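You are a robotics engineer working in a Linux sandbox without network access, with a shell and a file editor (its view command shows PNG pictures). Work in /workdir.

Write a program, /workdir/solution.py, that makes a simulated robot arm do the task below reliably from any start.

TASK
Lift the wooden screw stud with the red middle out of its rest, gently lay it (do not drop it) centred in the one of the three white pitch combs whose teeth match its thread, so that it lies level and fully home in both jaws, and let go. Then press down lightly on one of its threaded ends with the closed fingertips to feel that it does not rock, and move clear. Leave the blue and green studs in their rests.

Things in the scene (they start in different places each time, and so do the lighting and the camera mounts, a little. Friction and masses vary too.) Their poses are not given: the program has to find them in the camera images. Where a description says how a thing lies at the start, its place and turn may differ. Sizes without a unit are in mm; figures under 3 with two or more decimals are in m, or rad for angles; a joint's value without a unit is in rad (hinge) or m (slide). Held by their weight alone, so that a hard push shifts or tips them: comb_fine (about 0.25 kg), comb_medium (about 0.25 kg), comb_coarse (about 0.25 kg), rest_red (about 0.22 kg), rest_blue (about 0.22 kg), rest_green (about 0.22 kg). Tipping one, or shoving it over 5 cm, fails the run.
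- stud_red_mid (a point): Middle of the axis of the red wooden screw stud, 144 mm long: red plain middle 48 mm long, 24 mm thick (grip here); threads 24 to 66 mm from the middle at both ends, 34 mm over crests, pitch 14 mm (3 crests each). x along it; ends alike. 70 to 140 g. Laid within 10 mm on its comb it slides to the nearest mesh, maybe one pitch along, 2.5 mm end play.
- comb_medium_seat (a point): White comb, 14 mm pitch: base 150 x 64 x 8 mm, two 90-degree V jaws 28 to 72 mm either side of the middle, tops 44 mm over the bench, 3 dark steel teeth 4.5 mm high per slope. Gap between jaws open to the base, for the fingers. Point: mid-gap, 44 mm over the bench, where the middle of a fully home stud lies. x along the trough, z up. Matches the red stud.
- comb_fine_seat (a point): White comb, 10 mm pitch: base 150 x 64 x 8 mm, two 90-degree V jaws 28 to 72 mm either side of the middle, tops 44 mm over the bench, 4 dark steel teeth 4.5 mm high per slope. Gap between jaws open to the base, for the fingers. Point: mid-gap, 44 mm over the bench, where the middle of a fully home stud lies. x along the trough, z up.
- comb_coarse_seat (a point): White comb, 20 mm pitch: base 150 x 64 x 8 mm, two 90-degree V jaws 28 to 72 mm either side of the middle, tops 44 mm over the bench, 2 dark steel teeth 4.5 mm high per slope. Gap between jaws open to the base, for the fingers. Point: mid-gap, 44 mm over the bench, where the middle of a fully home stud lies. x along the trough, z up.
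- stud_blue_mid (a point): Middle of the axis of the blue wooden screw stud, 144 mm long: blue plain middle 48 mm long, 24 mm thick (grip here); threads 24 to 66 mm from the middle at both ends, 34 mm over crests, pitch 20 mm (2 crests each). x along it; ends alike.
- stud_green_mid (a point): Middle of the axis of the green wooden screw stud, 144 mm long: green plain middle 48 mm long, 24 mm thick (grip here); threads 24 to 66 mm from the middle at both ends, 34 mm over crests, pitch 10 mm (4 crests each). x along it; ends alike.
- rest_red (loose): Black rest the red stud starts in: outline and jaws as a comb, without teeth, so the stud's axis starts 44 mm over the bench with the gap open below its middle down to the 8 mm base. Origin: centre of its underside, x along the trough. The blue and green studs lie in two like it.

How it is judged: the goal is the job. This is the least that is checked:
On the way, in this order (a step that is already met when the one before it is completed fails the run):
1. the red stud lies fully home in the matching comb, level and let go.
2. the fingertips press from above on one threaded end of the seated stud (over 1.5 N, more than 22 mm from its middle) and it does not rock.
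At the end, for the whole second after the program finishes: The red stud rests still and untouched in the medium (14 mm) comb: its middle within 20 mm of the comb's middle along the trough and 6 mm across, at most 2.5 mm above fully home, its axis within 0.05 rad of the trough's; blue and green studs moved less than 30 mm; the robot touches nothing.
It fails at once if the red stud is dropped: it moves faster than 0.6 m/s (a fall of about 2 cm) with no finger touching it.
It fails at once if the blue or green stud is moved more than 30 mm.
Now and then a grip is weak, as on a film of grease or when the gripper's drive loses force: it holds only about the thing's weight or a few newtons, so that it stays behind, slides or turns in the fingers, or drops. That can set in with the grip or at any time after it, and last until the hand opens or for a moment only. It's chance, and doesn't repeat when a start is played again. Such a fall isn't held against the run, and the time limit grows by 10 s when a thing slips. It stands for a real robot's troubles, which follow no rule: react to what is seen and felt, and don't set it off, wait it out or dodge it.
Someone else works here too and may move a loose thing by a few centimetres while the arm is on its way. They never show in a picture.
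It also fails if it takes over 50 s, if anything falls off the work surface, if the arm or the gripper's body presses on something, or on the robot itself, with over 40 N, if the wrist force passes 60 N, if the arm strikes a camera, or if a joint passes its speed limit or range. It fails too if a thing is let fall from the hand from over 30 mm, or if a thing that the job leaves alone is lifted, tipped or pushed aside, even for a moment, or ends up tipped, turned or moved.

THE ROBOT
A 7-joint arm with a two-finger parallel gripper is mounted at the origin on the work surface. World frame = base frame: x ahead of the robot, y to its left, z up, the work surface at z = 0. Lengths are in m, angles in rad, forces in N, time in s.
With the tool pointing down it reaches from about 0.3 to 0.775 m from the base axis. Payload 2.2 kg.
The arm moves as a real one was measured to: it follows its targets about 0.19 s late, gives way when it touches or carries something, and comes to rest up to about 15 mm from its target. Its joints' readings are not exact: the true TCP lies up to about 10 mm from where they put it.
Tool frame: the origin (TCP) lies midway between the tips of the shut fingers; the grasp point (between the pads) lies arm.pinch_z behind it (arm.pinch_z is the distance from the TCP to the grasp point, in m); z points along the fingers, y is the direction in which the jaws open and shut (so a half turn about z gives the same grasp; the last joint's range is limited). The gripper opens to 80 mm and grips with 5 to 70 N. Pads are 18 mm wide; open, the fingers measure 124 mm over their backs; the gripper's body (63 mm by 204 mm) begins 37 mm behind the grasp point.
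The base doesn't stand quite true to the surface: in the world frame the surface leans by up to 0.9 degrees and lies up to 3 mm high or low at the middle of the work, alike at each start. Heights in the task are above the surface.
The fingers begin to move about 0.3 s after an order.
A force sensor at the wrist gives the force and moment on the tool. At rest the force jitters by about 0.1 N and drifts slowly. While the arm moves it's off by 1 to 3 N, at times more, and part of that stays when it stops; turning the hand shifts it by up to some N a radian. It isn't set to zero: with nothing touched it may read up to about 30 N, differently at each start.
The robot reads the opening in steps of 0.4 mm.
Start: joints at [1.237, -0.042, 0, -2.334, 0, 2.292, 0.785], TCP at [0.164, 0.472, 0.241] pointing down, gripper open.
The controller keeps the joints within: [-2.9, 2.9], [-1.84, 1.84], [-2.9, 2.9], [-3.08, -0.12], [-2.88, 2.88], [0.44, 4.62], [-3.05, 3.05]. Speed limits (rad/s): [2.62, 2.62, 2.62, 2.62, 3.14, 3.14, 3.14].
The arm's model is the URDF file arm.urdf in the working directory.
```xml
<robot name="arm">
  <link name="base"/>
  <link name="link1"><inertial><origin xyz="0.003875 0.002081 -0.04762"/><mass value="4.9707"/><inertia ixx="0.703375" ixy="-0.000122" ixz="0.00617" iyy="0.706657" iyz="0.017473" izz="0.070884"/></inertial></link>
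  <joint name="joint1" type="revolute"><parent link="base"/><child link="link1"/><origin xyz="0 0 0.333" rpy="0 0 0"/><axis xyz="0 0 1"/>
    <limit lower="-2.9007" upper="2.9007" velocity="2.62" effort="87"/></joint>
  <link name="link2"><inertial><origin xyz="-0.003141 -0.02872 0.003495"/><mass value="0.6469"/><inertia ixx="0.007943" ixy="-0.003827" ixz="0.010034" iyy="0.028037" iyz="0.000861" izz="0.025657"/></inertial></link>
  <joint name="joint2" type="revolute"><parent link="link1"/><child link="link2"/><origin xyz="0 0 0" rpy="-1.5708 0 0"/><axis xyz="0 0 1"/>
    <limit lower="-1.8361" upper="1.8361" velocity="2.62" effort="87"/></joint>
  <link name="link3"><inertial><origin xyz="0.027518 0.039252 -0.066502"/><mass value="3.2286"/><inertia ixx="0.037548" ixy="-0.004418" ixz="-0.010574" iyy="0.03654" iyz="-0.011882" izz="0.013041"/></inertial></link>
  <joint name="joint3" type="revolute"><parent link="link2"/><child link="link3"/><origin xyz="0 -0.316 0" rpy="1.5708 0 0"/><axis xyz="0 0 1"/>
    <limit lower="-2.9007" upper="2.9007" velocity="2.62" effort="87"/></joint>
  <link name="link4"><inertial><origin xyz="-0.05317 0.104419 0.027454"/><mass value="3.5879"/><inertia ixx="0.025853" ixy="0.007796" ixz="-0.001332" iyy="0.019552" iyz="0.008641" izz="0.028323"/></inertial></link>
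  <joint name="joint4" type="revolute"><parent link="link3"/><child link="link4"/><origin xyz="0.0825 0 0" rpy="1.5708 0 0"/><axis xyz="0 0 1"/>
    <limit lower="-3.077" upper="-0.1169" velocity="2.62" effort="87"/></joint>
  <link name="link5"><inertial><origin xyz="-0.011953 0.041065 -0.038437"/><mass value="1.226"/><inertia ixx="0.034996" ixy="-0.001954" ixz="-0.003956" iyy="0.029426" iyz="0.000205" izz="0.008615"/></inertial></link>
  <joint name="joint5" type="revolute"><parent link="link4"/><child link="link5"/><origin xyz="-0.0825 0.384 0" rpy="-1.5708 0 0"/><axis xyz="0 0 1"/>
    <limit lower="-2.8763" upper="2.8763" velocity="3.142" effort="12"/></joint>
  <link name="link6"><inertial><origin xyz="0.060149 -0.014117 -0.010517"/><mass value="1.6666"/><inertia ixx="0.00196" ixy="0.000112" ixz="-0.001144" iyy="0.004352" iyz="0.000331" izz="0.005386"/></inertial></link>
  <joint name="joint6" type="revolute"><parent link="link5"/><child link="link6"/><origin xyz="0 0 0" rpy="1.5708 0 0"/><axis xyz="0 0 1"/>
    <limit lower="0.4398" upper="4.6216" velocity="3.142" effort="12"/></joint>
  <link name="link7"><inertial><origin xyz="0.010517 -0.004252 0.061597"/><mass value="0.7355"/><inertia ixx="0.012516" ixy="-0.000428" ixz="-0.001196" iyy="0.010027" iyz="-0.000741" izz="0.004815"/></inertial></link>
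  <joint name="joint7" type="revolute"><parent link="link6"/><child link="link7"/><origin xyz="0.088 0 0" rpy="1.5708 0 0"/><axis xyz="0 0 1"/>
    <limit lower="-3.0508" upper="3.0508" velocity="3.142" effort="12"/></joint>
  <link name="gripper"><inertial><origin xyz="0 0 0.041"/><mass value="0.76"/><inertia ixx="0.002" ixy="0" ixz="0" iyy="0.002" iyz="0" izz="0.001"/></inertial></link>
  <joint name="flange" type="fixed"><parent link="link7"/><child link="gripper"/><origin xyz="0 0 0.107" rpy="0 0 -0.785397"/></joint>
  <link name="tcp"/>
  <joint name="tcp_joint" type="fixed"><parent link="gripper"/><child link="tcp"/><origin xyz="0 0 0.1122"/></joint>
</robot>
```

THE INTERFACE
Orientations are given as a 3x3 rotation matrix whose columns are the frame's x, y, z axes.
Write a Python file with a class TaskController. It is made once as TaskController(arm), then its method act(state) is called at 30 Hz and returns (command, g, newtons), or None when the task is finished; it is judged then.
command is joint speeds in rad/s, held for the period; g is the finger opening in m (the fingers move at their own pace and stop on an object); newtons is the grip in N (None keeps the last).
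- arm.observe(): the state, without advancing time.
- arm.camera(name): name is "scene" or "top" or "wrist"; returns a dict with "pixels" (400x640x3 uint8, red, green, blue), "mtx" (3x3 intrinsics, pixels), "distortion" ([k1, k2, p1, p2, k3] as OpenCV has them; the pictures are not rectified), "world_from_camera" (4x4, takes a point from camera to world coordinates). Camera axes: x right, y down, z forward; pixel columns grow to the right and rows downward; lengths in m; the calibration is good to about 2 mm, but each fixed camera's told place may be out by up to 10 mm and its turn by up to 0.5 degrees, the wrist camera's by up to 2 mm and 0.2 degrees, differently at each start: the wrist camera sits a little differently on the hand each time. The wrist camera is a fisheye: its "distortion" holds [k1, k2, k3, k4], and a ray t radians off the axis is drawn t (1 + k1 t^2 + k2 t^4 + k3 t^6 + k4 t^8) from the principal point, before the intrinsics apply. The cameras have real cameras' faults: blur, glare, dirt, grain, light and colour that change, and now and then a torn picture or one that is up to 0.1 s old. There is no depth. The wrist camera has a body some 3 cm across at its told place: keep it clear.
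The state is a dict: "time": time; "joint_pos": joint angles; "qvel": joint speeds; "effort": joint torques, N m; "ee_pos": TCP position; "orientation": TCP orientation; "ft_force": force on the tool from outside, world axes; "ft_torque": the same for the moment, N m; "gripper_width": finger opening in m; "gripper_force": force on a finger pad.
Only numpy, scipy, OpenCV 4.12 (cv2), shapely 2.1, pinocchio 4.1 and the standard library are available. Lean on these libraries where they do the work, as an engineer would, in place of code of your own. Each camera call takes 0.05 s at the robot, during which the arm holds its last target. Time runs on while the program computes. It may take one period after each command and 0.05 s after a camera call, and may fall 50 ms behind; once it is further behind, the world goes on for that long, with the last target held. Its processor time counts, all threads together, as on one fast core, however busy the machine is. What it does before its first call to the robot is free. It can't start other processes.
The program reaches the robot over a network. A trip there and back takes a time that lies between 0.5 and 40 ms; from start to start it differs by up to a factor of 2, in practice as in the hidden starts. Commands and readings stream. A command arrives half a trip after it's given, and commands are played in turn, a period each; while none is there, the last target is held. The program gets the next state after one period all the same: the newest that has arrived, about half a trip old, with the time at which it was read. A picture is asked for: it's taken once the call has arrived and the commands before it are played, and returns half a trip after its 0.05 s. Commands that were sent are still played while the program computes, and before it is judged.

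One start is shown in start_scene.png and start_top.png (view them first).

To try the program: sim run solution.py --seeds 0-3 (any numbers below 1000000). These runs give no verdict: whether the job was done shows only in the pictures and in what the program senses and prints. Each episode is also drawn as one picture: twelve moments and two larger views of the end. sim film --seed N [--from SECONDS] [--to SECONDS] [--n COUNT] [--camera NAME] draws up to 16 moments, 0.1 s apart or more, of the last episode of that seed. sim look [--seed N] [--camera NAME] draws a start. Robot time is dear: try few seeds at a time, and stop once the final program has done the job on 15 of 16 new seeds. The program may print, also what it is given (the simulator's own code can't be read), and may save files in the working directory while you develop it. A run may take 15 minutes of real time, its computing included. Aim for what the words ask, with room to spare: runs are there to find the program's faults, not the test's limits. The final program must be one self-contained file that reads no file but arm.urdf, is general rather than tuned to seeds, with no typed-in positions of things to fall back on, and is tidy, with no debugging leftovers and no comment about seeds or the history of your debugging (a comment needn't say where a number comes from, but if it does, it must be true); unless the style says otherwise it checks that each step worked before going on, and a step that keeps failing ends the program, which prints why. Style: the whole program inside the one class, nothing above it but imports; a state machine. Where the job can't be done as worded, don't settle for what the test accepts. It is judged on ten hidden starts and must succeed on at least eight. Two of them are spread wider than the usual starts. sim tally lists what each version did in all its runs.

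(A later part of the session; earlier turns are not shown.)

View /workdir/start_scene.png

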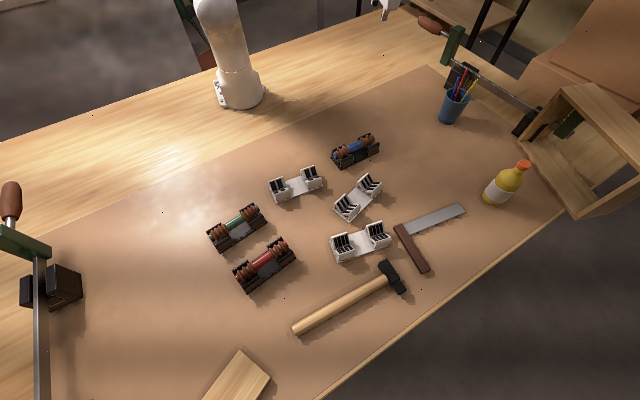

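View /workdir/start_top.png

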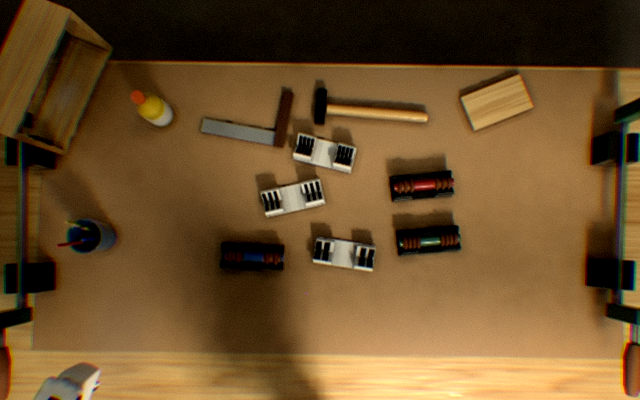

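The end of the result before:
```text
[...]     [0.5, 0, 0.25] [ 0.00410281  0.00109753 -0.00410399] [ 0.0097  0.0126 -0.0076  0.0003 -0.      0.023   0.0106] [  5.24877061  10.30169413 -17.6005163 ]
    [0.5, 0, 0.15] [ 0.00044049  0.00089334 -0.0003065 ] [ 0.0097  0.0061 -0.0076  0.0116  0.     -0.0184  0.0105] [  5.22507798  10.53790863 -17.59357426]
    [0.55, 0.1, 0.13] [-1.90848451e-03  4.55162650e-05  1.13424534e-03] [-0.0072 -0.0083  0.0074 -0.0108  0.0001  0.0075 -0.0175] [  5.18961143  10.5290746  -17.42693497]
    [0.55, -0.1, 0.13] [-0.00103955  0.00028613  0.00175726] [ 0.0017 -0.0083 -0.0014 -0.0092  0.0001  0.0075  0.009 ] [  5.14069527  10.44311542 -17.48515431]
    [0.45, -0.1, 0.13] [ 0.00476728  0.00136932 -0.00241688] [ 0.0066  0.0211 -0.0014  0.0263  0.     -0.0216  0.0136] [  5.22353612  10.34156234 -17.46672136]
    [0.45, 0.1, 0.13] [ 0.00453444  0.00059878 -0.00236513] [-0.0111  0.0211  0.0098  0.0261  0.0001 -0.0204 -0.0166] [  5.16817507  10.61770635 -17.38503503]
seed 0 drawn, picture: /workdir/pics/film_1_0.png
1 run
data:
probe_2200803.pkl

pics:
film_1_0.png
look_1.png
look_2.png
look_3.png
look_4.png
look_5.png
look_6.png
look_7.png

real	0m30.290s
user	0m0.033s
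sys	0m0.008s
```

```bash
cd /workdir; python3 -c "
import cv2,numpy as np,pickle,glob
p,l=pickle.load(open(glob.glob('data/probe*')[0],'rb'))
im=[c['pixels'][...,::-1] for n,c,s in p[3:9]]
cv2.imwrite('m.png',np.vstack([np.hstack(im[0:2]),np.hstack(im[2:4]),np.hstack(im[4:6])]))
import matplotlib
"
```

View /workdir/m.png

View /workdir/pics/film_1_0.png

```text
Traceback (most recent call last):
  File "<string>", line 6, in <module>
    import matplotlib
ModuleNotFoundError: No module named 'matplotlib'
```

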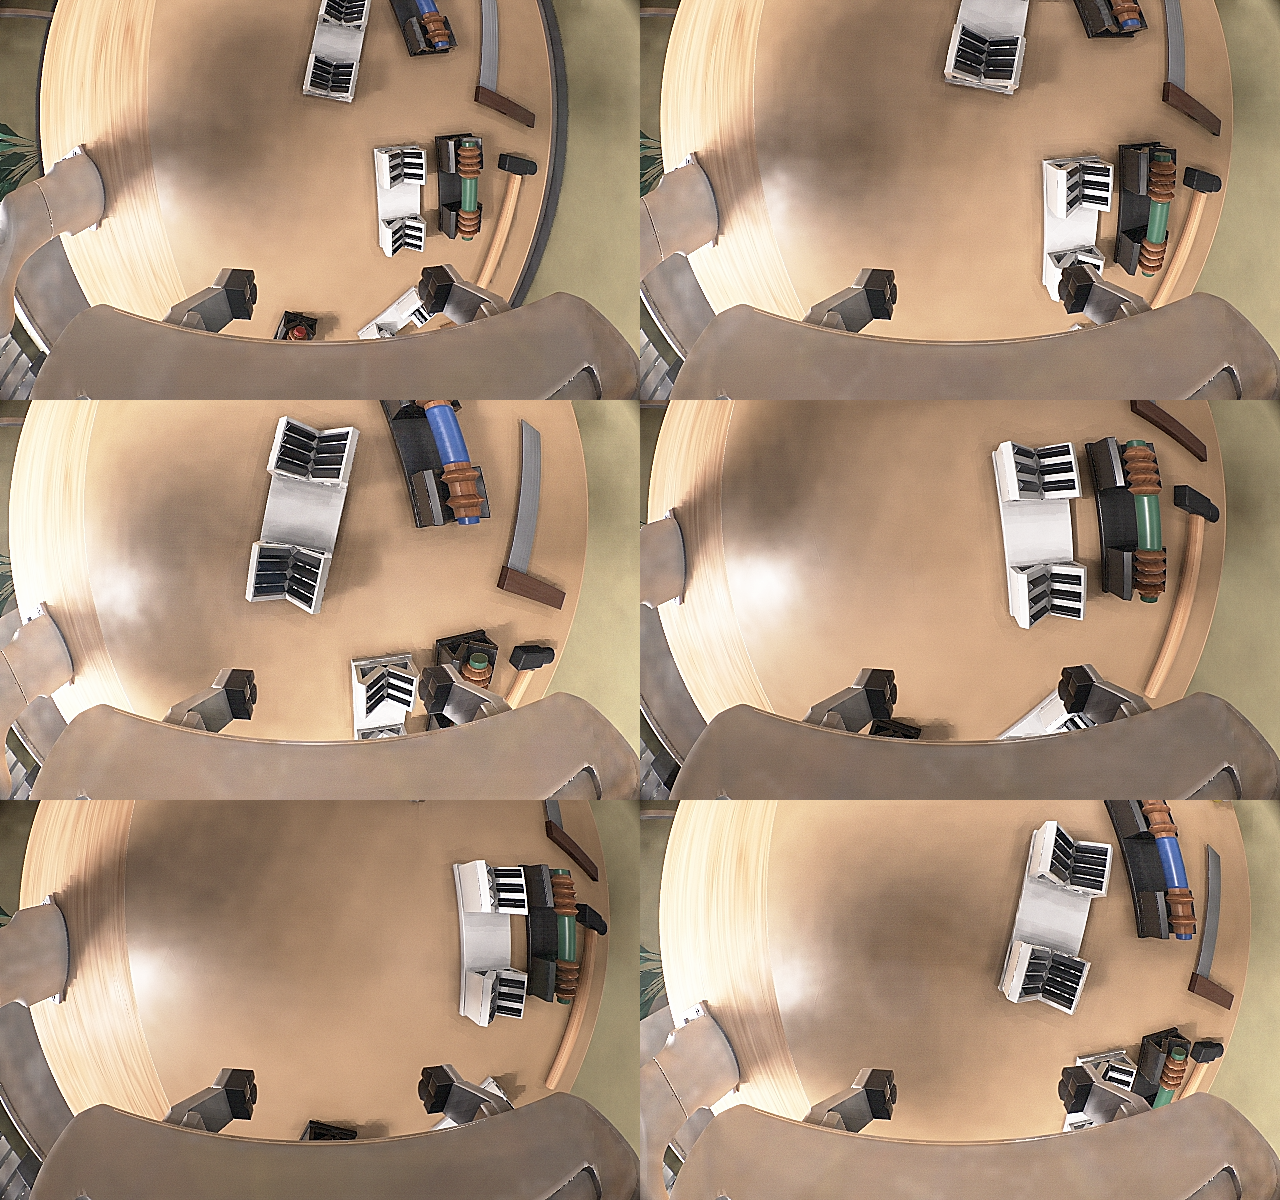

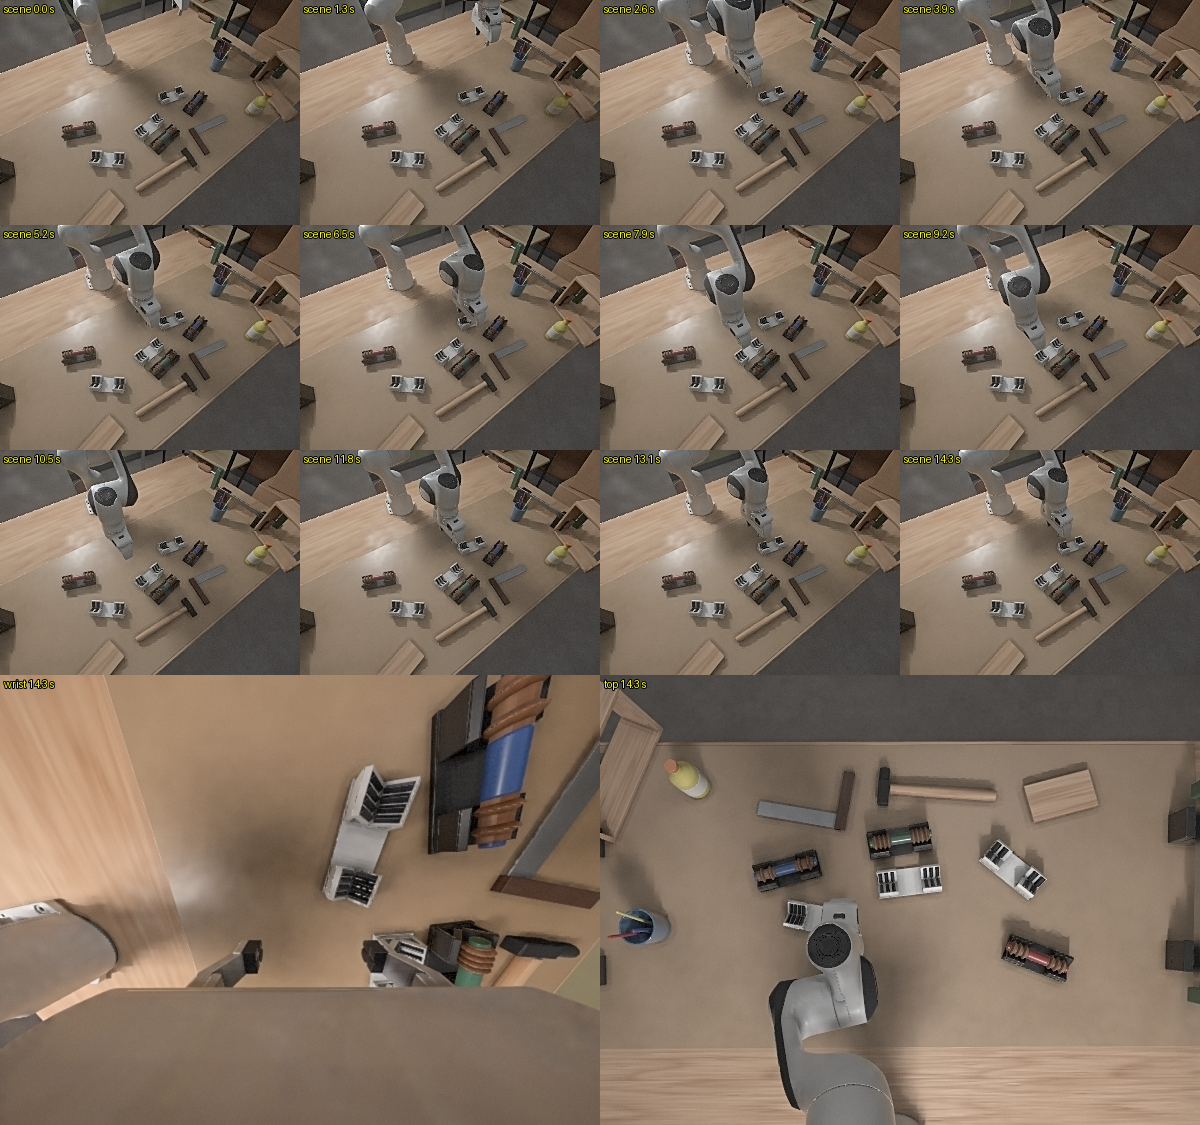

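```bash
cd /workdir; mkdir -p tops; time (for s in $(seq 1 48); do f=$(sim look --seed $s --camera top | awk '{print $2}'); mv $f tops/t$s.png; done); python3 -c "
import cv2,numpy as np,pickle,glob
np.set_printoptions(precision=4,suppress=True,linewidth=160)
p,l=pickle.load(open(glob.glob('data/probe*')[0],'rb'))
for n,c,s in p:
  if n=='wrist':
    T=np.eye(4);T[:3,:3]=s['orientation'];T[:3,3]=s['ee_pos']
    print((np.linalg.inv(T)@c['world_from_camera'])[:3,3],s['time'])
for s,q in l[80:200:2]: print(round(s['time'],3),s['joint_pos']-q,s['ee_pos'],s['ft_force'])
ims=[cv2.resize(cv2.imread(f'tops/t{i}.png')[90:340,130:530],None,fx=1,fy=1) for i in range(7,31)]
cv2.imwrite('m.png',np.vstack([np.hstack(ims[i:i+4]) for i in range(0,24,4)]))
"
```

View /workdir/m.png

```text
[ 0.0703 -0.0082 -0.092 ] 0.1667
[ 0.0703 -0.0082 -0.092 ] 3.0583
[ 0.0703 -0.0082 -0.092 ] 4.9583
[ 0.0703 -0.0082 -0.092 ] 6.85
[ 0.0703 -0.0082 -0.092 ] 8.95
[ 0.0703 -0.0082 -0.092 ] 10.8417
[ 0.0703 -0.0082 -0.092 ] 12.9333
2.833 [ 0.0097  0.0126 -0.0076  0.0003  0.      0.023   0.0105] [0.5041 0.0011 0.2459] [  5.2742  10.5107 -17.5716]
2.9 [ 0.0097  0.0125 -0.0076  0.0003 -0.      0.023   0.0105] [0.5041 0.0011 0.2459] [  5.3309  10.4074 -17.6017]
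2.967 [ 0.0097  0.0126 -0.0076  0.0003 -0.      0.023   0.0105] [0.5041 0.0011 0.2459] [  5.2434  10.4958 -17.4575]
3.092 [ 0.0097  0.012  -0.0076  0.0005  0.      0.0224  0.0105] [0.5041 0.0011 0.2459] [  5.2698  10.5451 -17.5747]
3.158 [ 0.0097  0.009  -0.0075  0.0017 -0.      0.0181  0.0105] [0.5041 0.0011 0.2459] [  5.2118  10.4473 -17.664 ]
3.225 [ 0.0097  0.0017 -0.0076  0.0044 -0.      0.0081  0.0105] [0.5041 0.0011 0.2459] [  5.3181  10.3981 -17.5936]
3.292 [ 0.0097 -0.0102 -0.0076  0.0089 -0.     -0.0084  0.0105] [0.5041 0.0011 0.2459] [  5.2069  10.4796 -17.618 ]
3.358 [ 0.0097 -0.0266 -0.0076  0.0152  0.     -0.0311  0.0105] [0.5041 0.0011 0.2459] [  5.2448  10.3831 -17.4752]
3.425 [ 0.0097 -0.0455 -0.0076  0.0227  0.     -0.0588  0.0105] [0.5039 0.0011 0.2452] [  5.0024  10.4518 -16.6163]
3.492 [ 0.0097 -0.0638 -0.0076  0.0301  0.     -0.0893  0.0105] [0.5032 0.0011 0.2426] [  5.2423  11.0645 -17.092 ]
3.558 [ 0.0097 -0.0784 -0.0076  0.035   0.     -0.1119  0.0105] [0.5029 0.0011 0.2374] [  5.6962   9.3022 -17.0036]
3.625 [ 0.0097 -0.0871 -0.0076  0.0362  0.     -0.1219  0.0105] [0.5031 0.0011 0.2293] [  4.4807  10.0787 -18.0246]
3.692 [ 0.0097 -0.0885 -0.0076  0.0345  0.     -0.1213  0.0105] [0.5032 0.0011 0.2184] [  5.09     9.5754 -16.4461]
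3.758 [ 0.0097 -0.0825 -0.0076  0.0307  0.     -0.1122  0.0105] [0.5031 0.001  0.2057] [  5.9354  10.1958 -16.3608]
3.825 [ 0.0097 -0.0701 -0.0075  0.0258  0.     -0.0967  0.0105] [0.5027 0.001  0.1925] [  6.8876  10.1379 -17.2788]
3.892 [ 0.0097 -0.0534 -0.0076  0.0208  0.     -0.0774  0.0105] [0.502  0.001  0.1799] [  5.6882  10.4837 -19.0396]
3.958 [ 0.0097 -0.0348 -0.0076  0.0162  0.     -0.0571  0.0105] [0.5013 0.001  0.1689] [  4.7831  11.3549 -18.7566]
4.025 [ 0.0097 -0.0175 -0.0076  0.0129  0.     -0.0395  0.0105] [0.5006 0.0009 0.1602] [  4.5202  11.3659 -18.1401]
4.092 [ 0.0097 -0.0046 -0.0076  0.0116  0.     -0.0278  0.0105] [0.5003 0.0009 0.1543] [  5.2794   9.9789 -18.1263]
4.158 [ 0.0097  0.0031 -0.0076  0.0116  0.     -0.0218  0.0105] [0.5003 0.0009 0.1509] [  5.369    9.4038 -18.4261]
4.225 [ 0.0097  0.006  -0.0076  0.0116  0.     -0.0196  0.0105] [0.5002 0.0009 0.1497] [  5.3215  10.2753 -17.8653]
4.292 [ 0.0097  0.0061 -0.0076  0.0116  0.     -0.0191  0.0105] [0.5003 0.0009 0.1496] [  5.1958  10.5806 -17.3773]
4.358 [ 0.0097  0.0061 -0.0075  0.0116  0.     -0.0187  0.0105] [0.5004 0.0009 0.1497] [  5.2524  10.5481 -17.6445]
4.425 [ 0.0097  0.0061 -0.0076  0.0116  0.     -0.0185  0.0105] [0.5004 0.0009 0.1497] [  5.149   10.5383 -17.62  ]
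4.492 [ 0.0097  0.0061 -0.0076  0.0116  0.     -0.0185  0.0105] [0.5004 0.0009 0.1497] [  5.1813  10.5936 -17.6952]
4.558 [ 0.0097  0.0061 -0.0076  0.0116  0.0001 -0.0185  0.0105] [0.5004 0.0009 0.1497] [  5.2808  10.604  -17.6038]
4.625 [ 0.0097  0.0061 -0.0076  0.0116  0.     -0.0184  0.0105] [0.5004 0.0009 0.1497] [  5.1475  10.4705 -17.5508]
4.692 [ 0.0097  0.0061 -0.0076  0.0116  0.     -0.0185  0.0105] [0.5004 0.0009 0.1497] [  5.1765  10.497  -17.5672]
4.758 [ 0.0097  0.0061 -0.0076  0.0116  0.     -0.0184  0.0105] [0.5004 0.0009 0.1497] [  5.1778  10.5162 -17.6034]
4.825 [ 0.0097  0.0062 -0.0076  0.0116  0.     -0.0184  0.0105] [0.5004 0.0009 0.1497] [  5.1465  10.5445 -17.6015]
4.892 [ 0.0096  0.0061 -0.0076  0.0115  0.     -0.0184  0.0104] [0.5004 0.0009 0.1497] [  5.2251  10.5379 -17.5936]
5.025 [ 0.0081  0.0046 -0.0076  0.0098  0.     -0.0182  0.009 ] [0.5004 0.0009 0.1497] [  5.1557  10.5502 -17.5715]
5.092 [ 0.0033 -0.0003 -0.0076  0.0042  0.0001 -0.0176  0.0041] [0.5004 0.0009 0.1497] [  5.2344  10.56   -17.5952]
5.158 [-0.0059 -0.0096 -0.0075 -0.0063  0.     -0.0162 -0.0051] [0.5005 0.0009 0.1497] [  4.9626  10.3068 -17.6618]
5.225 [-0.0196 -0.0235 -0.0069 -0.022   0.     -0.0139 -0.0188] [0.5005 0.0013 0.1497] [  5.46     9.8773 -17.4768]
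5.292 [-0.0374 -0.0413 -0.0048 -0.0422  0.0001 -0.0108 -0.0366] [0.5008 0.0024 0.1498] [  5.2926   9.6448 -17.8273]
5.358 [-0.0565 -0.0613 -0.0016 -0.0637  0.     -0.0079 -0.0572] [0.5017 0.0048 0.1502] [  4.6746   9.9742 -17.2697]
5.425 [-0.0724 -0.0798  0.0007 -0.0827  0.0001 -0.0048 -0.0767] [0.504  0.0092 0.1507] [  4.2426   9.9063 -17.8703]
5.492 [-0.0825 -0.0938  0.0022 -0.0966  0.0001 -0.0018 -0.0889] [0.5079 0.0162 0.1508] [  4.2211   8.8709 -16.3282]
5.558 [-0.0861 -0.1016  0.0037 -0.1039  0.0001  0.001  -0.0934] [0.513  0.026  0.1504] [  5.2772   9.9071 -15.7425]
5.625 [-0.0831 -0.1022  0.0052 -0.1041  0.0001  0.0035 -0.0909] [0.5188 0.0379 0.1491] [  4.2718  10.305  -16.9295]
5.692 [-0.0743 -0.0959  0.0065 -0.0974  0.0001  0.0053 -0.0826] [0.5247 0.0509 0.1471] [  5.9611  10.8125 -15.327 ]
5.758 [-0.0612 -0.0836  0.0075 -0.0851  0.0001  0.0066 -0.0699] [0.5302 0.064  0.1445] [  5.6459   9.3482 -16.6971]
5.825 [-0.0455 -0.0674  0.0079 -0.0689  0.0001  0.0073 -0.0551] [0.5351 0.076  0.1415] [  5.9433   9.9791 -16.8512]
5.892 [-0.0299 -0.0498  0.0079 -0.0516  0.0001  0.0075 -0.0404] [0.539  0.086  0.1384] [  5.4773   9.8826 -16.3537]
5.958 [-0.0177 -0.034   0.0079 -0.0363  0.0001  0.0075 -0.0287] [0.5421 0.0934 0.1356] [  6.2889  11.6341 -17.1097]
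6.025 [-0.0103 -0.0222  0.0079 -0.0253  0.0001  0.0075 -0.0215] [0.5443 0.0979 0.1333] [  5.4167  11.6942 -16.9732]
6.092 [-0.0074 -0.0146  0.0079 -0.0182  0.0001  0.0075 -0.0182] [0.5458 0.0998 0.1318] [  5.5641  11.4824 -17.7233]
6.158 [-0.0072 -0.0103  0.0078 -0.0142  0.0001  0.0075 -0.0176] [0.5469 0.1    0.131 ] [  5.0996  10.5212 -17.4869]
6.225 [-0.0072 -0.0085  0.0075 -0.0123  0.0001  0.0075 -0.0176] [0.5474 0.1    0.1307] [  5.1127  10.1286 -17.5617]
6.292 [-0.0072 -0.0083  0.0074 -0.0116  0.0001  0.0075 -0.0176] [0.5477 0.1    0.1308] [  4.8987  10.1514 -17.3363]
6.358 [-0.0072 -0.0083  0.0074 -0.0112  0.0001  0.0075 -0.0175] [0.5479 0.1    0.131 ] [  5.2035  10.4616 -17.5221]
6.425 [-0.0072 -0.0083  0.0074 -0.011   0.0001  0.0075 -0.0175] [0.548  0.1    0.1311] [  5.0752  10.4723 -17.6471]
6.492 [-0.0072 -0.0083  0.0074 -0.0109  0.0001  0.0075 -0.0175] [0.5481 0.1    0.1311] [  5.143   10.553  -17.5463]
6.558 [-0.0072 -0.0083  0.0074 -0.0109  0.0001  0.0075 -0.0175] [0.5481 0.1    0.1311] [  5.1259  10.4255 -17.4767]
6.625 [-0.0072 -0.0083  0.0074 -0.0108  0.0001  0.0075 -0.0175] [0.5481 0.1    0.1311] [  5.0663  10.5189 -17.4053]
6.692 [-0.0072 -0.0083  0.0074 -0.0108  0.0001  0.0075 -0.0175] [0.5481 0.1001 0.1311] [  5.1814  10.517  -17.4346]
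6.758 [-0.0072 -0.0083  0.0074 -0.0109  0.0001  0.0075 -0.0174] [0.5481 0.1    0.1311] [  5.1721  10.5046 -17.362 ]
6.883 [-0.0066 -0.0083  0.0074 -0.0109  0.0001  0.0075 -0.0169] [0.5481 0.1001 0.1311] [  5.1162  10.5396 -17.4352]
6.95 [-0.0031 -0.0083  0.0074 -0.0108  0.0001  0.0075 -0.0133] [0.5481 0.1    0.1311] [  5.1351  10.5648 -17.3819]

real	2m16.213s
user	0m1.558s
sys	0m0.566s
```

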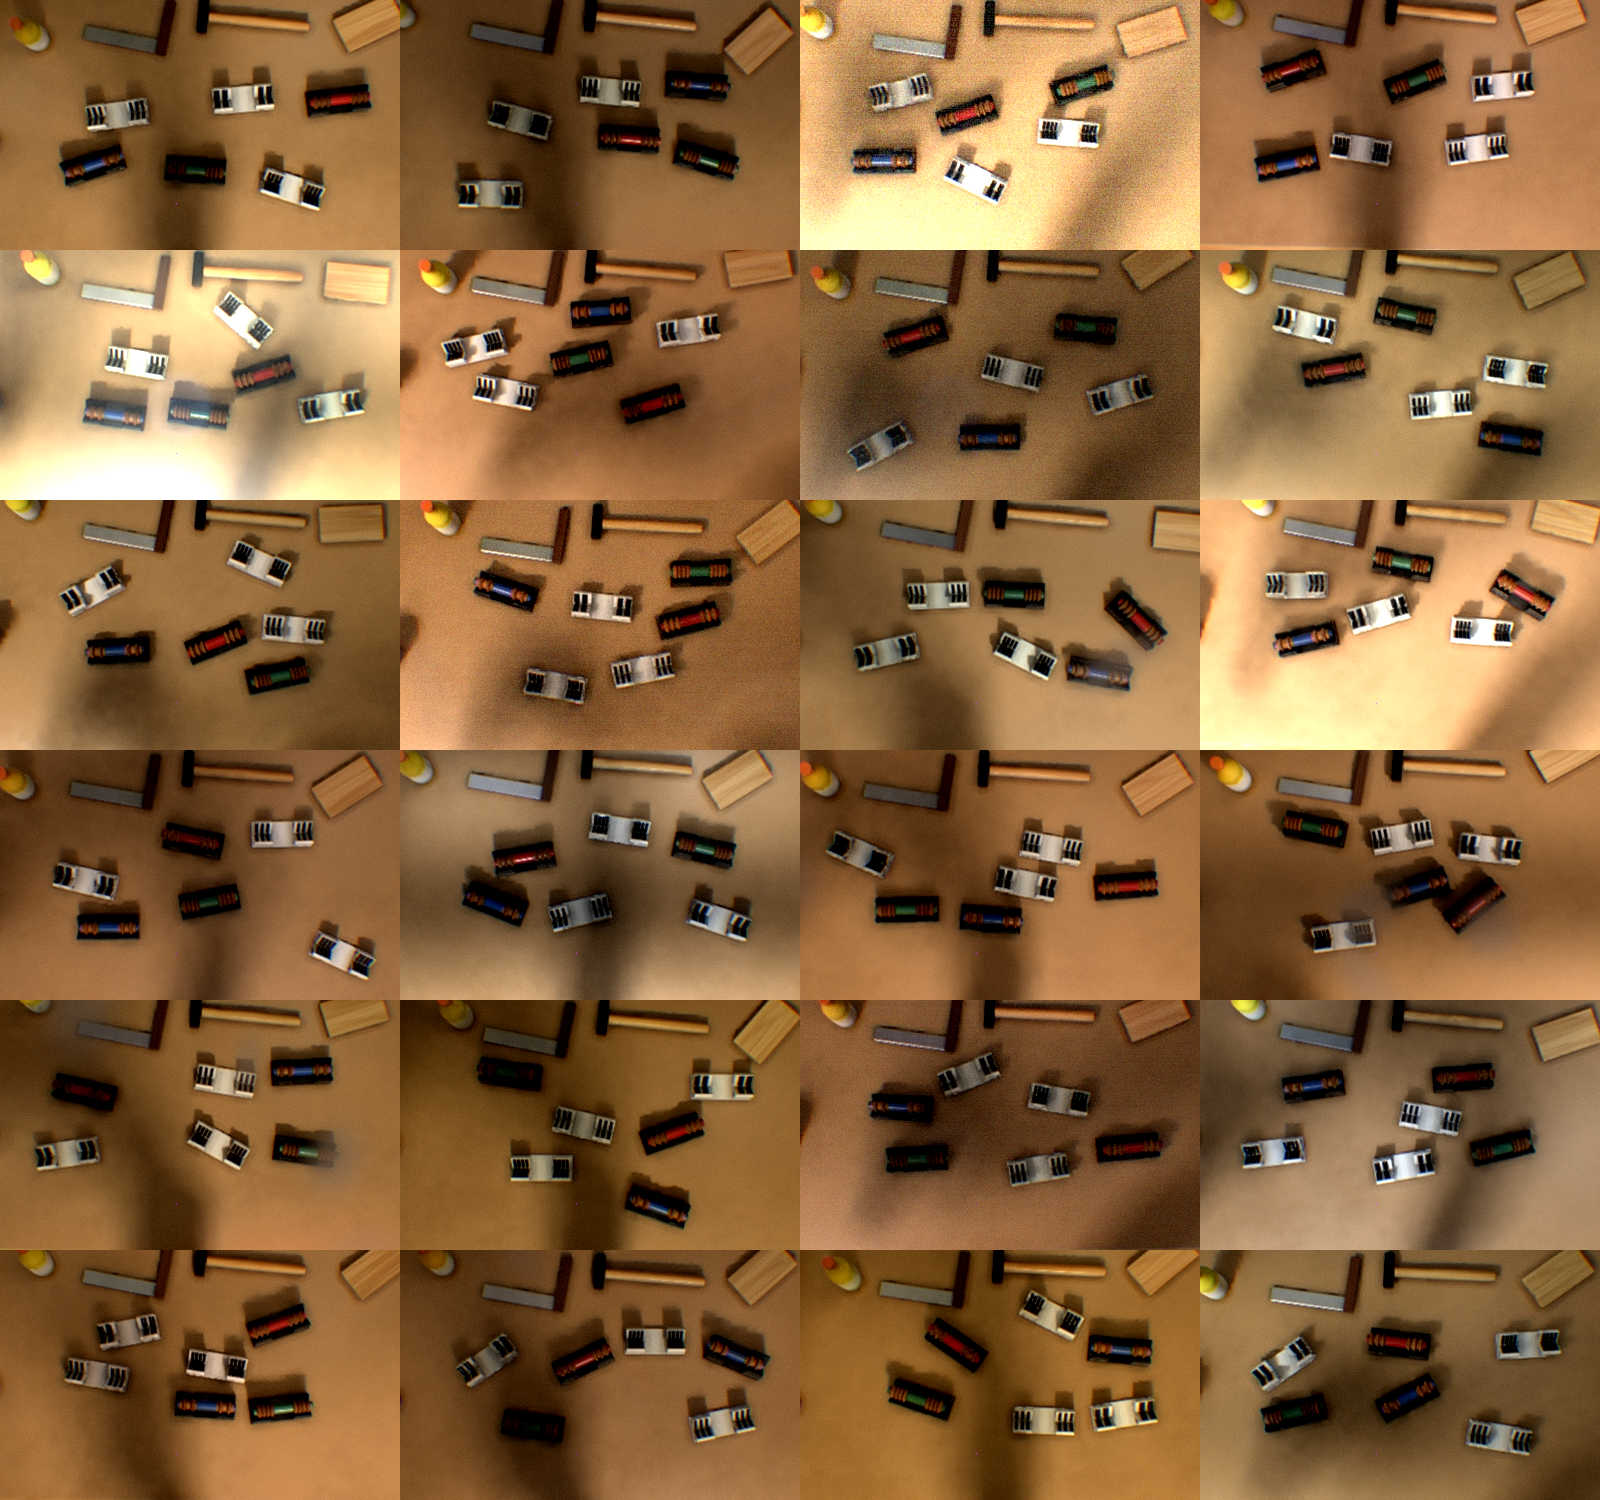

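```bash
cd /workdir; cat > dev/top.py <<'E'
import numpy as np, cv2, pickle, glob, time
def project(cam,P,fish=False):
    T=cam['world_from_camera']; X=(P-T[:3,3])@T[:3,:3]; K=cam['mtx']; d=cam['distortion']
    if len(d)==4:
        r=np.hypot(X[...,0],X[...,1])+1e-9; t=np.arctan2(r,X[...,2]); t2=t*t
        s=t*(1+t2*(d[0]+t2*(d[1]+t2*(d[2]+t2*d[3]))))/r
    else:
        r2=(X[...,0]**2+X[...,1]**2)/X[...,2]**2
        s=(1+r2*(d[0]+r2*(d[1]+r2*d[4])))/X[...,2]
    return np.stack([K[0,0]*s*X[...,0]+K[0,2],K[1,1]*s*X[...,1]+K[1,2]],-1)
CELL=.003
def plan(cam,x0,x1,y0,y1,z,cell=CELL):
    X,Y=np.meshgrid(np.arange(x0,x1,cell),np.arange(y0,y1,cell))
    uv=project(cam,np.dstack([X,Y,np.full_like(X,z)])).astype(np.float32)
    return cv2.remap(cam['pixels'],uv,None,cv2.INTER_LINEAR,borderMode=cv2.BORDER_REPLICATE),X,Y
def kernels(kind,yaw,cell=CELL):
    n=int(.098/cell); a=np.arange(-n,n+1)*cell; X,Y=np.meshgrid(a,a)
    u=abs(X*np.cos(yaw)+Y*np.sin(yaw)); v=abs(-X*np.sin(yaw)+Y*np.cos(yaw))
    mask=(u<.084)&(v<.041); body=(u<.075)&(v<.032); t=np.zeros_like(u)
    if kind=='comb':
        t[body]=1; t[(u>.031)&(u<.068)&(v<.024)]=-.7
    else:
        t[body]=-1; t[(u<.068)&(v<.012)]=-.2
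    t=(t-t[mask].mean())*mask
    return (t/np.linalg.norm(t)).astype(np.float32),mask.astype(np.float32)
def detect(cam):
    im,X,Y=plan(cam,.22,.84,-.48,.48,.03)
    L=np.log(im.astype(np.float32)+8)
    out={}
    for kind,F in (('comb',L[...,2]),('rest',L.mean(2))):
        S=[];yaws=np.radians(np.arange(0,180,7.5))
        for yaw in yaws:
            t,m=kernels(kind,yaw); n=m.sum()
            f=lambda a,k:cv2.filter2D(a,-1,k,borderType=cv2.BORDER_REPLICATE)
            var=f(F*F,m)-f(F,m)**2/n
            S.append(f(F,t)/np.sqrt(np.maximum(var,0)+n*.1**2))
        S=np.array(S);B=S.max(0);A=S.argmax(0);res=[]
        for k in range(5):
            i=np.unravel_index(B.argmax(),B.shape); res.append((B[i],X[i],Y[i],yaws[A[i]]))
            B[np.hypot(X-X[i],Y-Y[i])<.06]=-1
        out[kind]=res
    return out
if __name__=='__main__':
    cam=pickle.load(open(glob.glob('data/probe*')[0],'rb'))[0][0][1]
    ims=[]
    for s in range(1,49):
        cam['pixels']=cv2.imread(f'tops/t{s}.png')[...,::-1].copy()
        t=time.process_time();o=detect(cam);t=time.process_time()-t
        im=cam['pixels'][...,::-1].copy();red=[]
        for kind,c in(('comb',(0,255,0)),('rest',(255,255,0))):
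            for sc,x,y,a in o[kind][:3]:
                R=np.array([[np.cos(a),np.sin(a),0],[-np.sin(a),np.cos(a),0]])
                P=np.array([[1,1],[1,-1],[-1,-1],[-1,1]])*[.075,.032]@R+[x,y,.03]
                cv2.polylines(im,[project(cam,P).round().astype(np.int32)],True,c)
        print(s,'%.2f'%t,np.round([r[0] for r in o['comb']],2),np.round([r[0] for r in o['rest']],2),np.round([np.min([r[1:3] for k in o for r in o[k][:3]],0),np.max([r[1:3] for k in o for r in o[k][:3]],0)],2).ravel())
        ims.append(im[90:340,130:530])
    cv2.imwrite('m.png',np.vstack([np.hstack(ims[i:i+4]) for i in range(6,30,4)]))
E
python3 dev/top.py
```

View /workdir/m.png

```text
1 0.57 [0.66 0.62 0.59 0.47 0.43] [0.77 0.7  0.65 0.46 0.46] [ 0.39 -0.2   0.66  0.23]
2 0.57 [0.68 0.63 0.57 0.47 0.43] [0.7  0.69 0.65 0.49 0.43] [ 0.44 -0.25  0.69  0.21]
3 0.56 [0.73 0.63 0.58 0.48 0.47] [0.71 0.68 0.66 0.38 0.35] [ 0.51 -0.27  0.71  0.28]
4 0.57 [0.74 0.59 0.54 0.47 0.46] [0.69 0.67 0.66 0.51 0.5 ] [ 0.45 -0.26  0.68  0.23]
5 0.56 [0.67 0.6  0.55 0.48 0.44] [0.76 0.68 0.66 0.39 0.37] [ 0.51 -0.26  0.72  0.36]
6 0.54 [0.67 0.59 0.57 0.47 0.46] [0.7  0.68 0.54 0.42 0.41] [ 0.42 -0.26  0.69  0.33]
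7 0.54 [0.69 0.6  0.56 0.47 0.43] [0.76 0.7  0.66 0.48 0.37] [ 0.4  -0.34  0.63  0.26]
8 0.53 [0.78 0.64 0.57 0.54 0.49] [0.68 0.65 0.62 0.42 0.41] [ 0.4  -0.25  0.66  0.26]
9 0.53 [0.69 0.6  0.58 0.45 0.42] [0.68 0.68 0.66 0.43 0.41] [ 0.43 -0.2   0.66  0.28]
10 0.54 [0.7  0.62 0.57 0.49 0.48] [0.76 0.68 0.67 0.4  0.36] [ 0.47 -0.25  0.7   0.27]
11 0.55 [0.63 0.62 0.58 0.48 0.43] [0.72 0.57 0.53 0.36 0.34] [ 0.47 -0.31  0.69  0.21]
12 0.55 [0.62 0.62 0.52 0.51 0.49] [0.78 0.75 0.73 0.41 0.38] [ 0.49 -0.22  0.72  0.31]
13 0.55 [0.64 0.64 0.62 0.48 0.41] [0.72 0.71 0.7  0.39 0.39] [ 0.39 -0.29  0.67  0.29]
14 0.56 [0.74 0.6  0.58 0.48 0.47] [0.76 0.75 0.71 0.42 0.37] [ 0.4  -0.28  0.71  0.23]
15 0.56 [0.67 0.57 0.54 0.5  0.5 ] [0.77 0.74 0.71 0.4  0.39] [ 0.44 -0.23  0.71  0.2 ]
16 0.55 [0.72 0.57 0.54 0.47 0.44] [0.81 0.78 0.71 0.51 0.51] [ 0.42 -0.25  0.69  0.23]
17 0.56 [0.66 0.65 0.57 0.5  0.41] [0.73 0.62 0.45 0.42 0.41] [ 0.44 -0.33  0.64  0.28]
18 0.54 [0.66 0.63 0.59 0.5  0.45] [0.68 0.68 0.63 0.38 0.37] [ 0.53 -0.3   0.71  0.25]
19 0.54 [0.67 0.63 0.61 0.51 0.46] [0.75 0.72 0.69 0.51 0.46] [ 0.36 -0.34  0.66  0.28]
20 0.57 [0.74 0.56 0.55 0.52 0.48] [0.76 0.74 0.62 0.36 0.35] [ 0.45 -0.28  0.67  0.26]
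21 0.56 [0.8  0.57 0.54 0.47 0.45] [0.74 0.73 0.71 0.48 0.47] [ 0.45 -0.3   0.63  0.34]
22 0.55 [0.63 0.53 0.5  0.48 0.46] [0.76 0.63 0.41 0.37 0.36] [ 0.42 -0.22  0.68  0.21]
23 0.58 [0.65 0.64 0.51 0.48 0.46] [0.78 0.76 0.47 0.38 0.37] [ 0.49 -0.25  0.69  0.32]
24 0.57 [0.77 0.59 0.58 0.52 0.47] [0.66 0.66 0.6  0.5  0.41] [ 0.36 -0.3   0.69  0.22]
25 0.55 [0.7  0.56 0.53 0.46 0.43] [0.68 0.66 0.62 0.43 0.4 ] [ 0.45 -0.31  0.69  0.24]
26 0.55 [0.72 0.58 0.54 0.48 0.44] [0.78 0.72 0.7  0.49 0.48] [ 0.46 -0.24  0.68  0.31]
27 0.55 [0.65 0.57 0.53 0.48 0.45] [0.7  0.68 0.59 0.38 0.35] [ 0.48 -0.19  0.68  0.25]
28 0.56 [0.68 0.57 0.54 0.49 0.46] [0.71 0.69 0.66 0.4  0.39] [ 0.44 -0.33  0.64  0.27]
29 0.57 [0.69 0.58 0.54 0.51 0.51] [0.79 0.75 0.62 0.38 0.38] [ 0.45 -0.3   0.71  0.19]
30 0.58 [0.73 0.57 0.52 0.51 0.49] [0.77 0.77 0.67 0.51 0.46] [ 0.41 -0.31  0.64  0.25]
31 0.58 [0.68 0.62 0.54 0.49 0.48] [0.69 0.69 0.64 0.51 0.43] [ 0.47 -0.24  0.64  0.32]
32 0.57 [0.73 0.67 0.63 0.49 0.48] [0.74 0.73 0.68 0.47 0.4 ] [ 0.45 -0.28  0.75  0.18]
33 0.58 [0.75 0.55 0.55 0.51 0.45] [0.76 0.7  0.61 0.44 0.4 ] [ 0.46 -0.32  0.66  0.29]
34 0.57 [0.69 0.56 0.51 0.49 0.48] [0.72 0.66 0.65 0.43 0.42] [ 0.47 -0.3   0.69  0.21]
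35 0.56 [0.78 0.61 0.57 0.49 0.47] [0.75 0.65 0.6  0.4  0.4 ] [ 0.37 -0.32  0.67  0.23]
36 0.55 [0.68 0.59 0.54 0.48 0.41] [0.77 0.74 0.71 0.46 0.42] [ 0.42 -0.28  0.66  0.32]
37 0.56 [0.72 0.54 0.53 0.49 0.41] [0.77 0.75 0.74 0.51 0.43] [ 0.38 -0.27  0.67  0.26]
38 0.56 [0.71 0.61 0.58 0.46 0.44] [0.7  0.7  0.65 0.41 0.39] [ 0.45 -0.35  0.7   0.26]
39 0.56 [0.66 0.61 0.52 0.5  0.48] [0.67 0.6  0.55 0.39 0.37] [ 0.38 -0.29  0.66  0.24]
40 0.56 [0.65 0.55 0.54 0.49 0.48] [0.74 0.71 0.57 0.51 0.47] [ 0.42 -0.23  0.64  0.17]
41 0.54 [0.76 0.59 0.56 0.48 0.39] [0.78 0.74 0.7  0.43 0.35] [ 0.42 -0.25  0.69  0.29]
42 0.55 [0.72 0.56 0.54 0.48 0.47] [0.68 0.67 0.57 0.43 0.41] [ 0.4  -0.33  0.73  0.33]
43 0.56 [0.76 0.63 0.62 0.49 0.46] [0.76 0.74 0.7  0.43 0.41] [ 0.41 -0.32  0.7   0.33]
44 0.56 [0.71 0.64 0.58 0.47 0.42] [0.74 0.72 0.67 0.41 0.38] [ 0.4  -0.26  0.66  0.2 ]
45 0.57 [0.67 0.57 0.56 0.48 0.45] [0.73 0.64 0.63 0.41 0.38] [ 0.45 -0.3   0.71  0.22]
46 0.57 [0.66 0.59 0.58 0.48 0.48] [0.68 0.63 0.56 0.42 0.38] [ 0.51 -0.3   0.68  0.18]
47 0.56 [0.61 0.6  0.53 0.49 0.48] [0.78 0.77 0.65 0.39 0.38] [ 0.48 -0.37  0.69  0.29]
48 0.55 [0.74 0.58 0.52 0.47 0.46] [0.78 0.71 0.69 0.4  0.39] [ 0.45 -0.3   0.65  0.32]
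```

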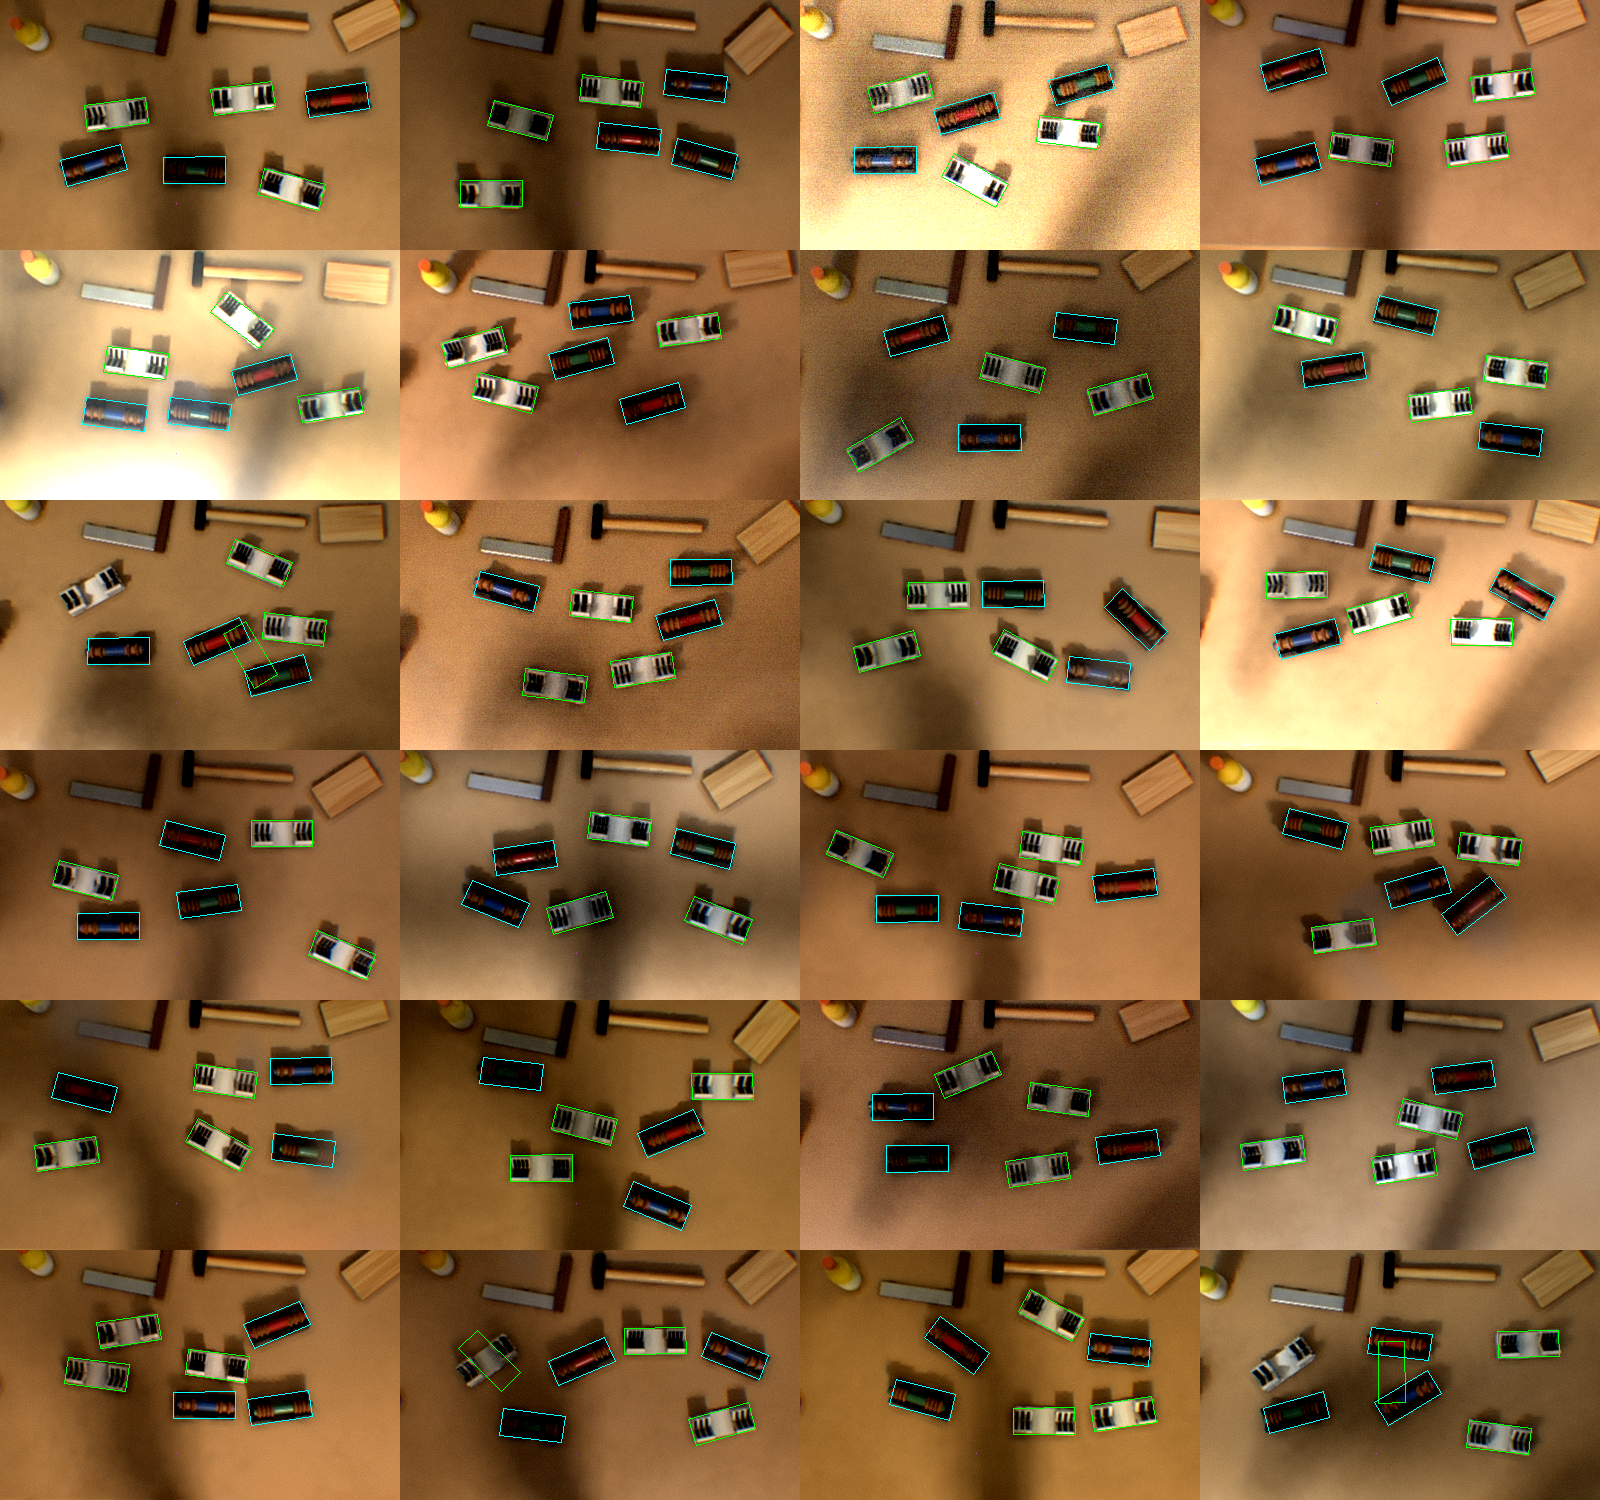

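```bash
cd /workdir; cat > dev/fitj.py <<'E'
import numpy as np,pickle,glob
from scipy.optimize import least_squares
np.set_printoptions(precision=4,suppress=True,linewidth=160)
p,l=pickle.load(open(glob.glob('data/probe*')[0],'rb'))
t=np.array([s['time'] for s,q in l]);Q=np.array([s['joint_pos'] for s,q in l]);C=np.array([q for s,q in l])
tt=np.arange(t[0],t[-1],.005)
def sim(x,j):
    d,w,z,F,b=x; c=np.interp(tt-d,t+1/30,C[:,j]); q=Q[0,j];v=0;o=[]
    for ci in c:
        v+=.005*(w*w*(ci+b-q)-2*z*w*v); f=.005*w*w*F
        v=np.sign(v)*max(abs(v)-f,0); q+=v*.005;o.append(q)
    return np.interp(t,tt,o)
for j in [0,1,2,3,5,6]:
    r=least_squares(lambda x:(sim(x,j)-Q[:,j])[85:],[.03,12,.8,.012,0],x_scale=[.01,1,.1,.003,.003],diff_step=1e-2)
    print(j,r.x,r.fun.std())
E
python3 dev/fitj.py
```

```text
0 [ 0.1082 14.526   0.635   0.0091 -0.0019] 0.003052751550508937
1 [0.035  6.6814 0.5956 0.022  0.0102] 0.006027123162050775
2 [ 0.03  12.     0.8    0.012  0.   ] 0.006802557847099884
3 [ 0.1423 57.4545  3.3891  0.0148  0.0052] 0.0064628030023292015
5 [ 0.0315  8.7666  0.6077  0.0234 -0.0009] 0.0008410113116049323
6 [ 0.0715 10.7673  0.6398  0.017  -0.0035] 0.0008344201101909202
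/workdir/dev/fitj.py:10: RuntimeWarning: overflow encountered in scalar multiply
  v+=.005*(w*w*(ci+b-q)-2*z*w*v); f=.005*w*w*F
/workdir/dev/fitj.py:10: RuntimeWarning: invalid value encountered in scalar add
  v+=.005*(w*w*(ci+b-q)-2*z*w*v); f=.005*w*w*F
scipy/optimize/_lsq/trf.py:527: RuntimeWarning: overflow encountered in dot
  cost_new = 0.5 * np.dot(f_new, f_new)
```

```bash
cd /workdir; cat > dev/tune.py <<'E'
import numpy as np,itertools
from collections import deque
def run(Kp,Ki,ff,Ks,rng,N=300):
    d=rng.integers(7,18,N); w=rng.uniform(7.5,13,N); z=rng.uniform(.55,.75,N); F0=.017; F=F0*rng.uniform(.7,1.35,N); b=rng.uniform(-.004,.004,N)
    q=np.zeros(N);v=q.copy();H=[q.copy()]*20;ref=q.copy();s=q.copy();I=q.copy();cmd=q.copy();past=deque([q.copy()]*9,9);out=[];qm=q.copy()
    for amp,T in[(.6,1.5),(.1,1),(.01,.5),(.003,.4),(.1,2)]:
        a=ref.copy();D=amp*rng.uniform(-1,1,N);n=int(T*30);mx=0
        for i in range(1,n+25):
            u=min(i/n,1);r=a+D*(10*u**3-15*u**4+6*u**5);dr=r-ref;ref=r;past.append(r)
            m=np.mean([past[k] for k in range(0,5)],0)
            e=m-qm; mv=abs(past[-1]-past[0])/(8/30)
            fade=1/(1+(mv/.05)**2)
            s=np.clip(s+dr/.0007+Ks/30*np.sign(e)*np.maximum(abs(e)-.0004,0)*(mv<.003),-1,1)
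            I+=Ki*e*fade/30
            new=ref+ff*F0*s+I+Kp*e*fade
            qm=q.copy()
            for k in range(1,7):
                H.append(cmd+(new-cmd)*k/6);c=np.array(H[-20:])[20-d,np.arange(N)];h=1/180
                v+=h*(w*w*(c+b-q)-2*z*w*v);v=np.sign(v)*np.maximum(abs(v)-h*w*w*F,0);q=q+v*h
            cmd=new
            if i==n+10:e1=np.sqrt(np.mean((q-ref)**2))
        out+=[e1,np.sqrt(np.mean((q-ref)**2))]
    return np.array(out)*1e3
res=[]
for P in itertools.product([0,.5,1],[1.5,3,5],[.7,.9],[0,1000,3000]):
    o=run(*P,np.random.default_rng(0));res.append((o.mean(),P,o.round(1)))
for r in sorted(res,key=lambda r:r[0])[:12]:print(r)
print(run(0,0,0,0,np.random.default_rng(0)))
E
python3 dev/tune.py
```

```text
(np.float64(1.6416244682133811), (1, 1.5, 0.7, 3000), array([3.1, 2. , 2.1, 1.6, 1.8, 1.5, 1.3, 1.1, 1.1, 0.9]))
(np.float64(1.7107831773199507), (1, 1.5, 0.7, 1000), array([3.1, 2.2, 2.1, 1.8, 1.8, 1.5, 1.4, 1.2, 1.1, 0.9]))
(np.float64(1.7488699579925935), (0.5, 1.5, 0.7, 3000), array([2.8, 1.9, 2.3, 1.8, 2.4, 1.8, 1.4, 1.1, 1.2, 0.9]))
(np.float64(1.80005828639317), (0.5, 1.5, 0.7, 1000), array([2.8, 2.1, 2.3, 1.9, 2.4, 1.8, 1.4, 1.2, 1.2, 0.9]))
(np.float64(1.8252907897556887), (0.5, 3, 0.7, 3000), array([3.2, 2.2, 2.7, 2.1, 2.2, 1.3, 1.3, 1.1, 1.1, 1. ]))
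(np.float64(1.964343300172856), (1, 3, 0.7, 3000), array([3.9, 2.5, 3. , 2.1, 1.8, 1.3, 1.4, 1.5, 1. , 1. ]))
(np.float64(1.966147813297844), (0.5, 3, 0.7, 1000), array([3.3, 2.5, 2.8, 2.2, 2.3, 1.4, 1.5, 1.4, 1.1, 1.1]))
(np.float64(2.0254455186262095), (0.5, 1.5, 0.7, 0), array([2.8, 2.6, 2.4, 2.2, 2.6, 2. , 1.7, 1.5, 1.4, 1.1]))
(np.float64(2.055884302264958), (0.5, 1.5, 0.9, 3000), array([3.7, 2.6, 2.4, 2.2, 1.9, 1.9, 1.7, 1.8, 1.1, 1.2]))
(np.float64(2.176966190695736), (0, 1.5, 0.9, 3000), array([3.6, 2.5, 2.8, 2. , 2.6, 2. , 1.6, 1.7, 1.4, 1.6]))
(np.float64(2.1877155422562686), (1, 1.5, 0.7, 0), array([3.1, 3.1, 2.4, 2.3, 2.5, 2.2, 1.9, 1.8, 1.4, 1.2]))
(np.float64(2.226041537657714), (0, 3, 0.7, 3000), array([3.1, 2. , 2.7, 2.5, 3.1, 1.7, 1.8, 1.5, 2. , 1.8]))
[15.82990276 15.82989044 16.15708943 16.15559912 14.84299906 14.83907345
 14.50817157 14.50668782 16.29020668 16.29020597]
```

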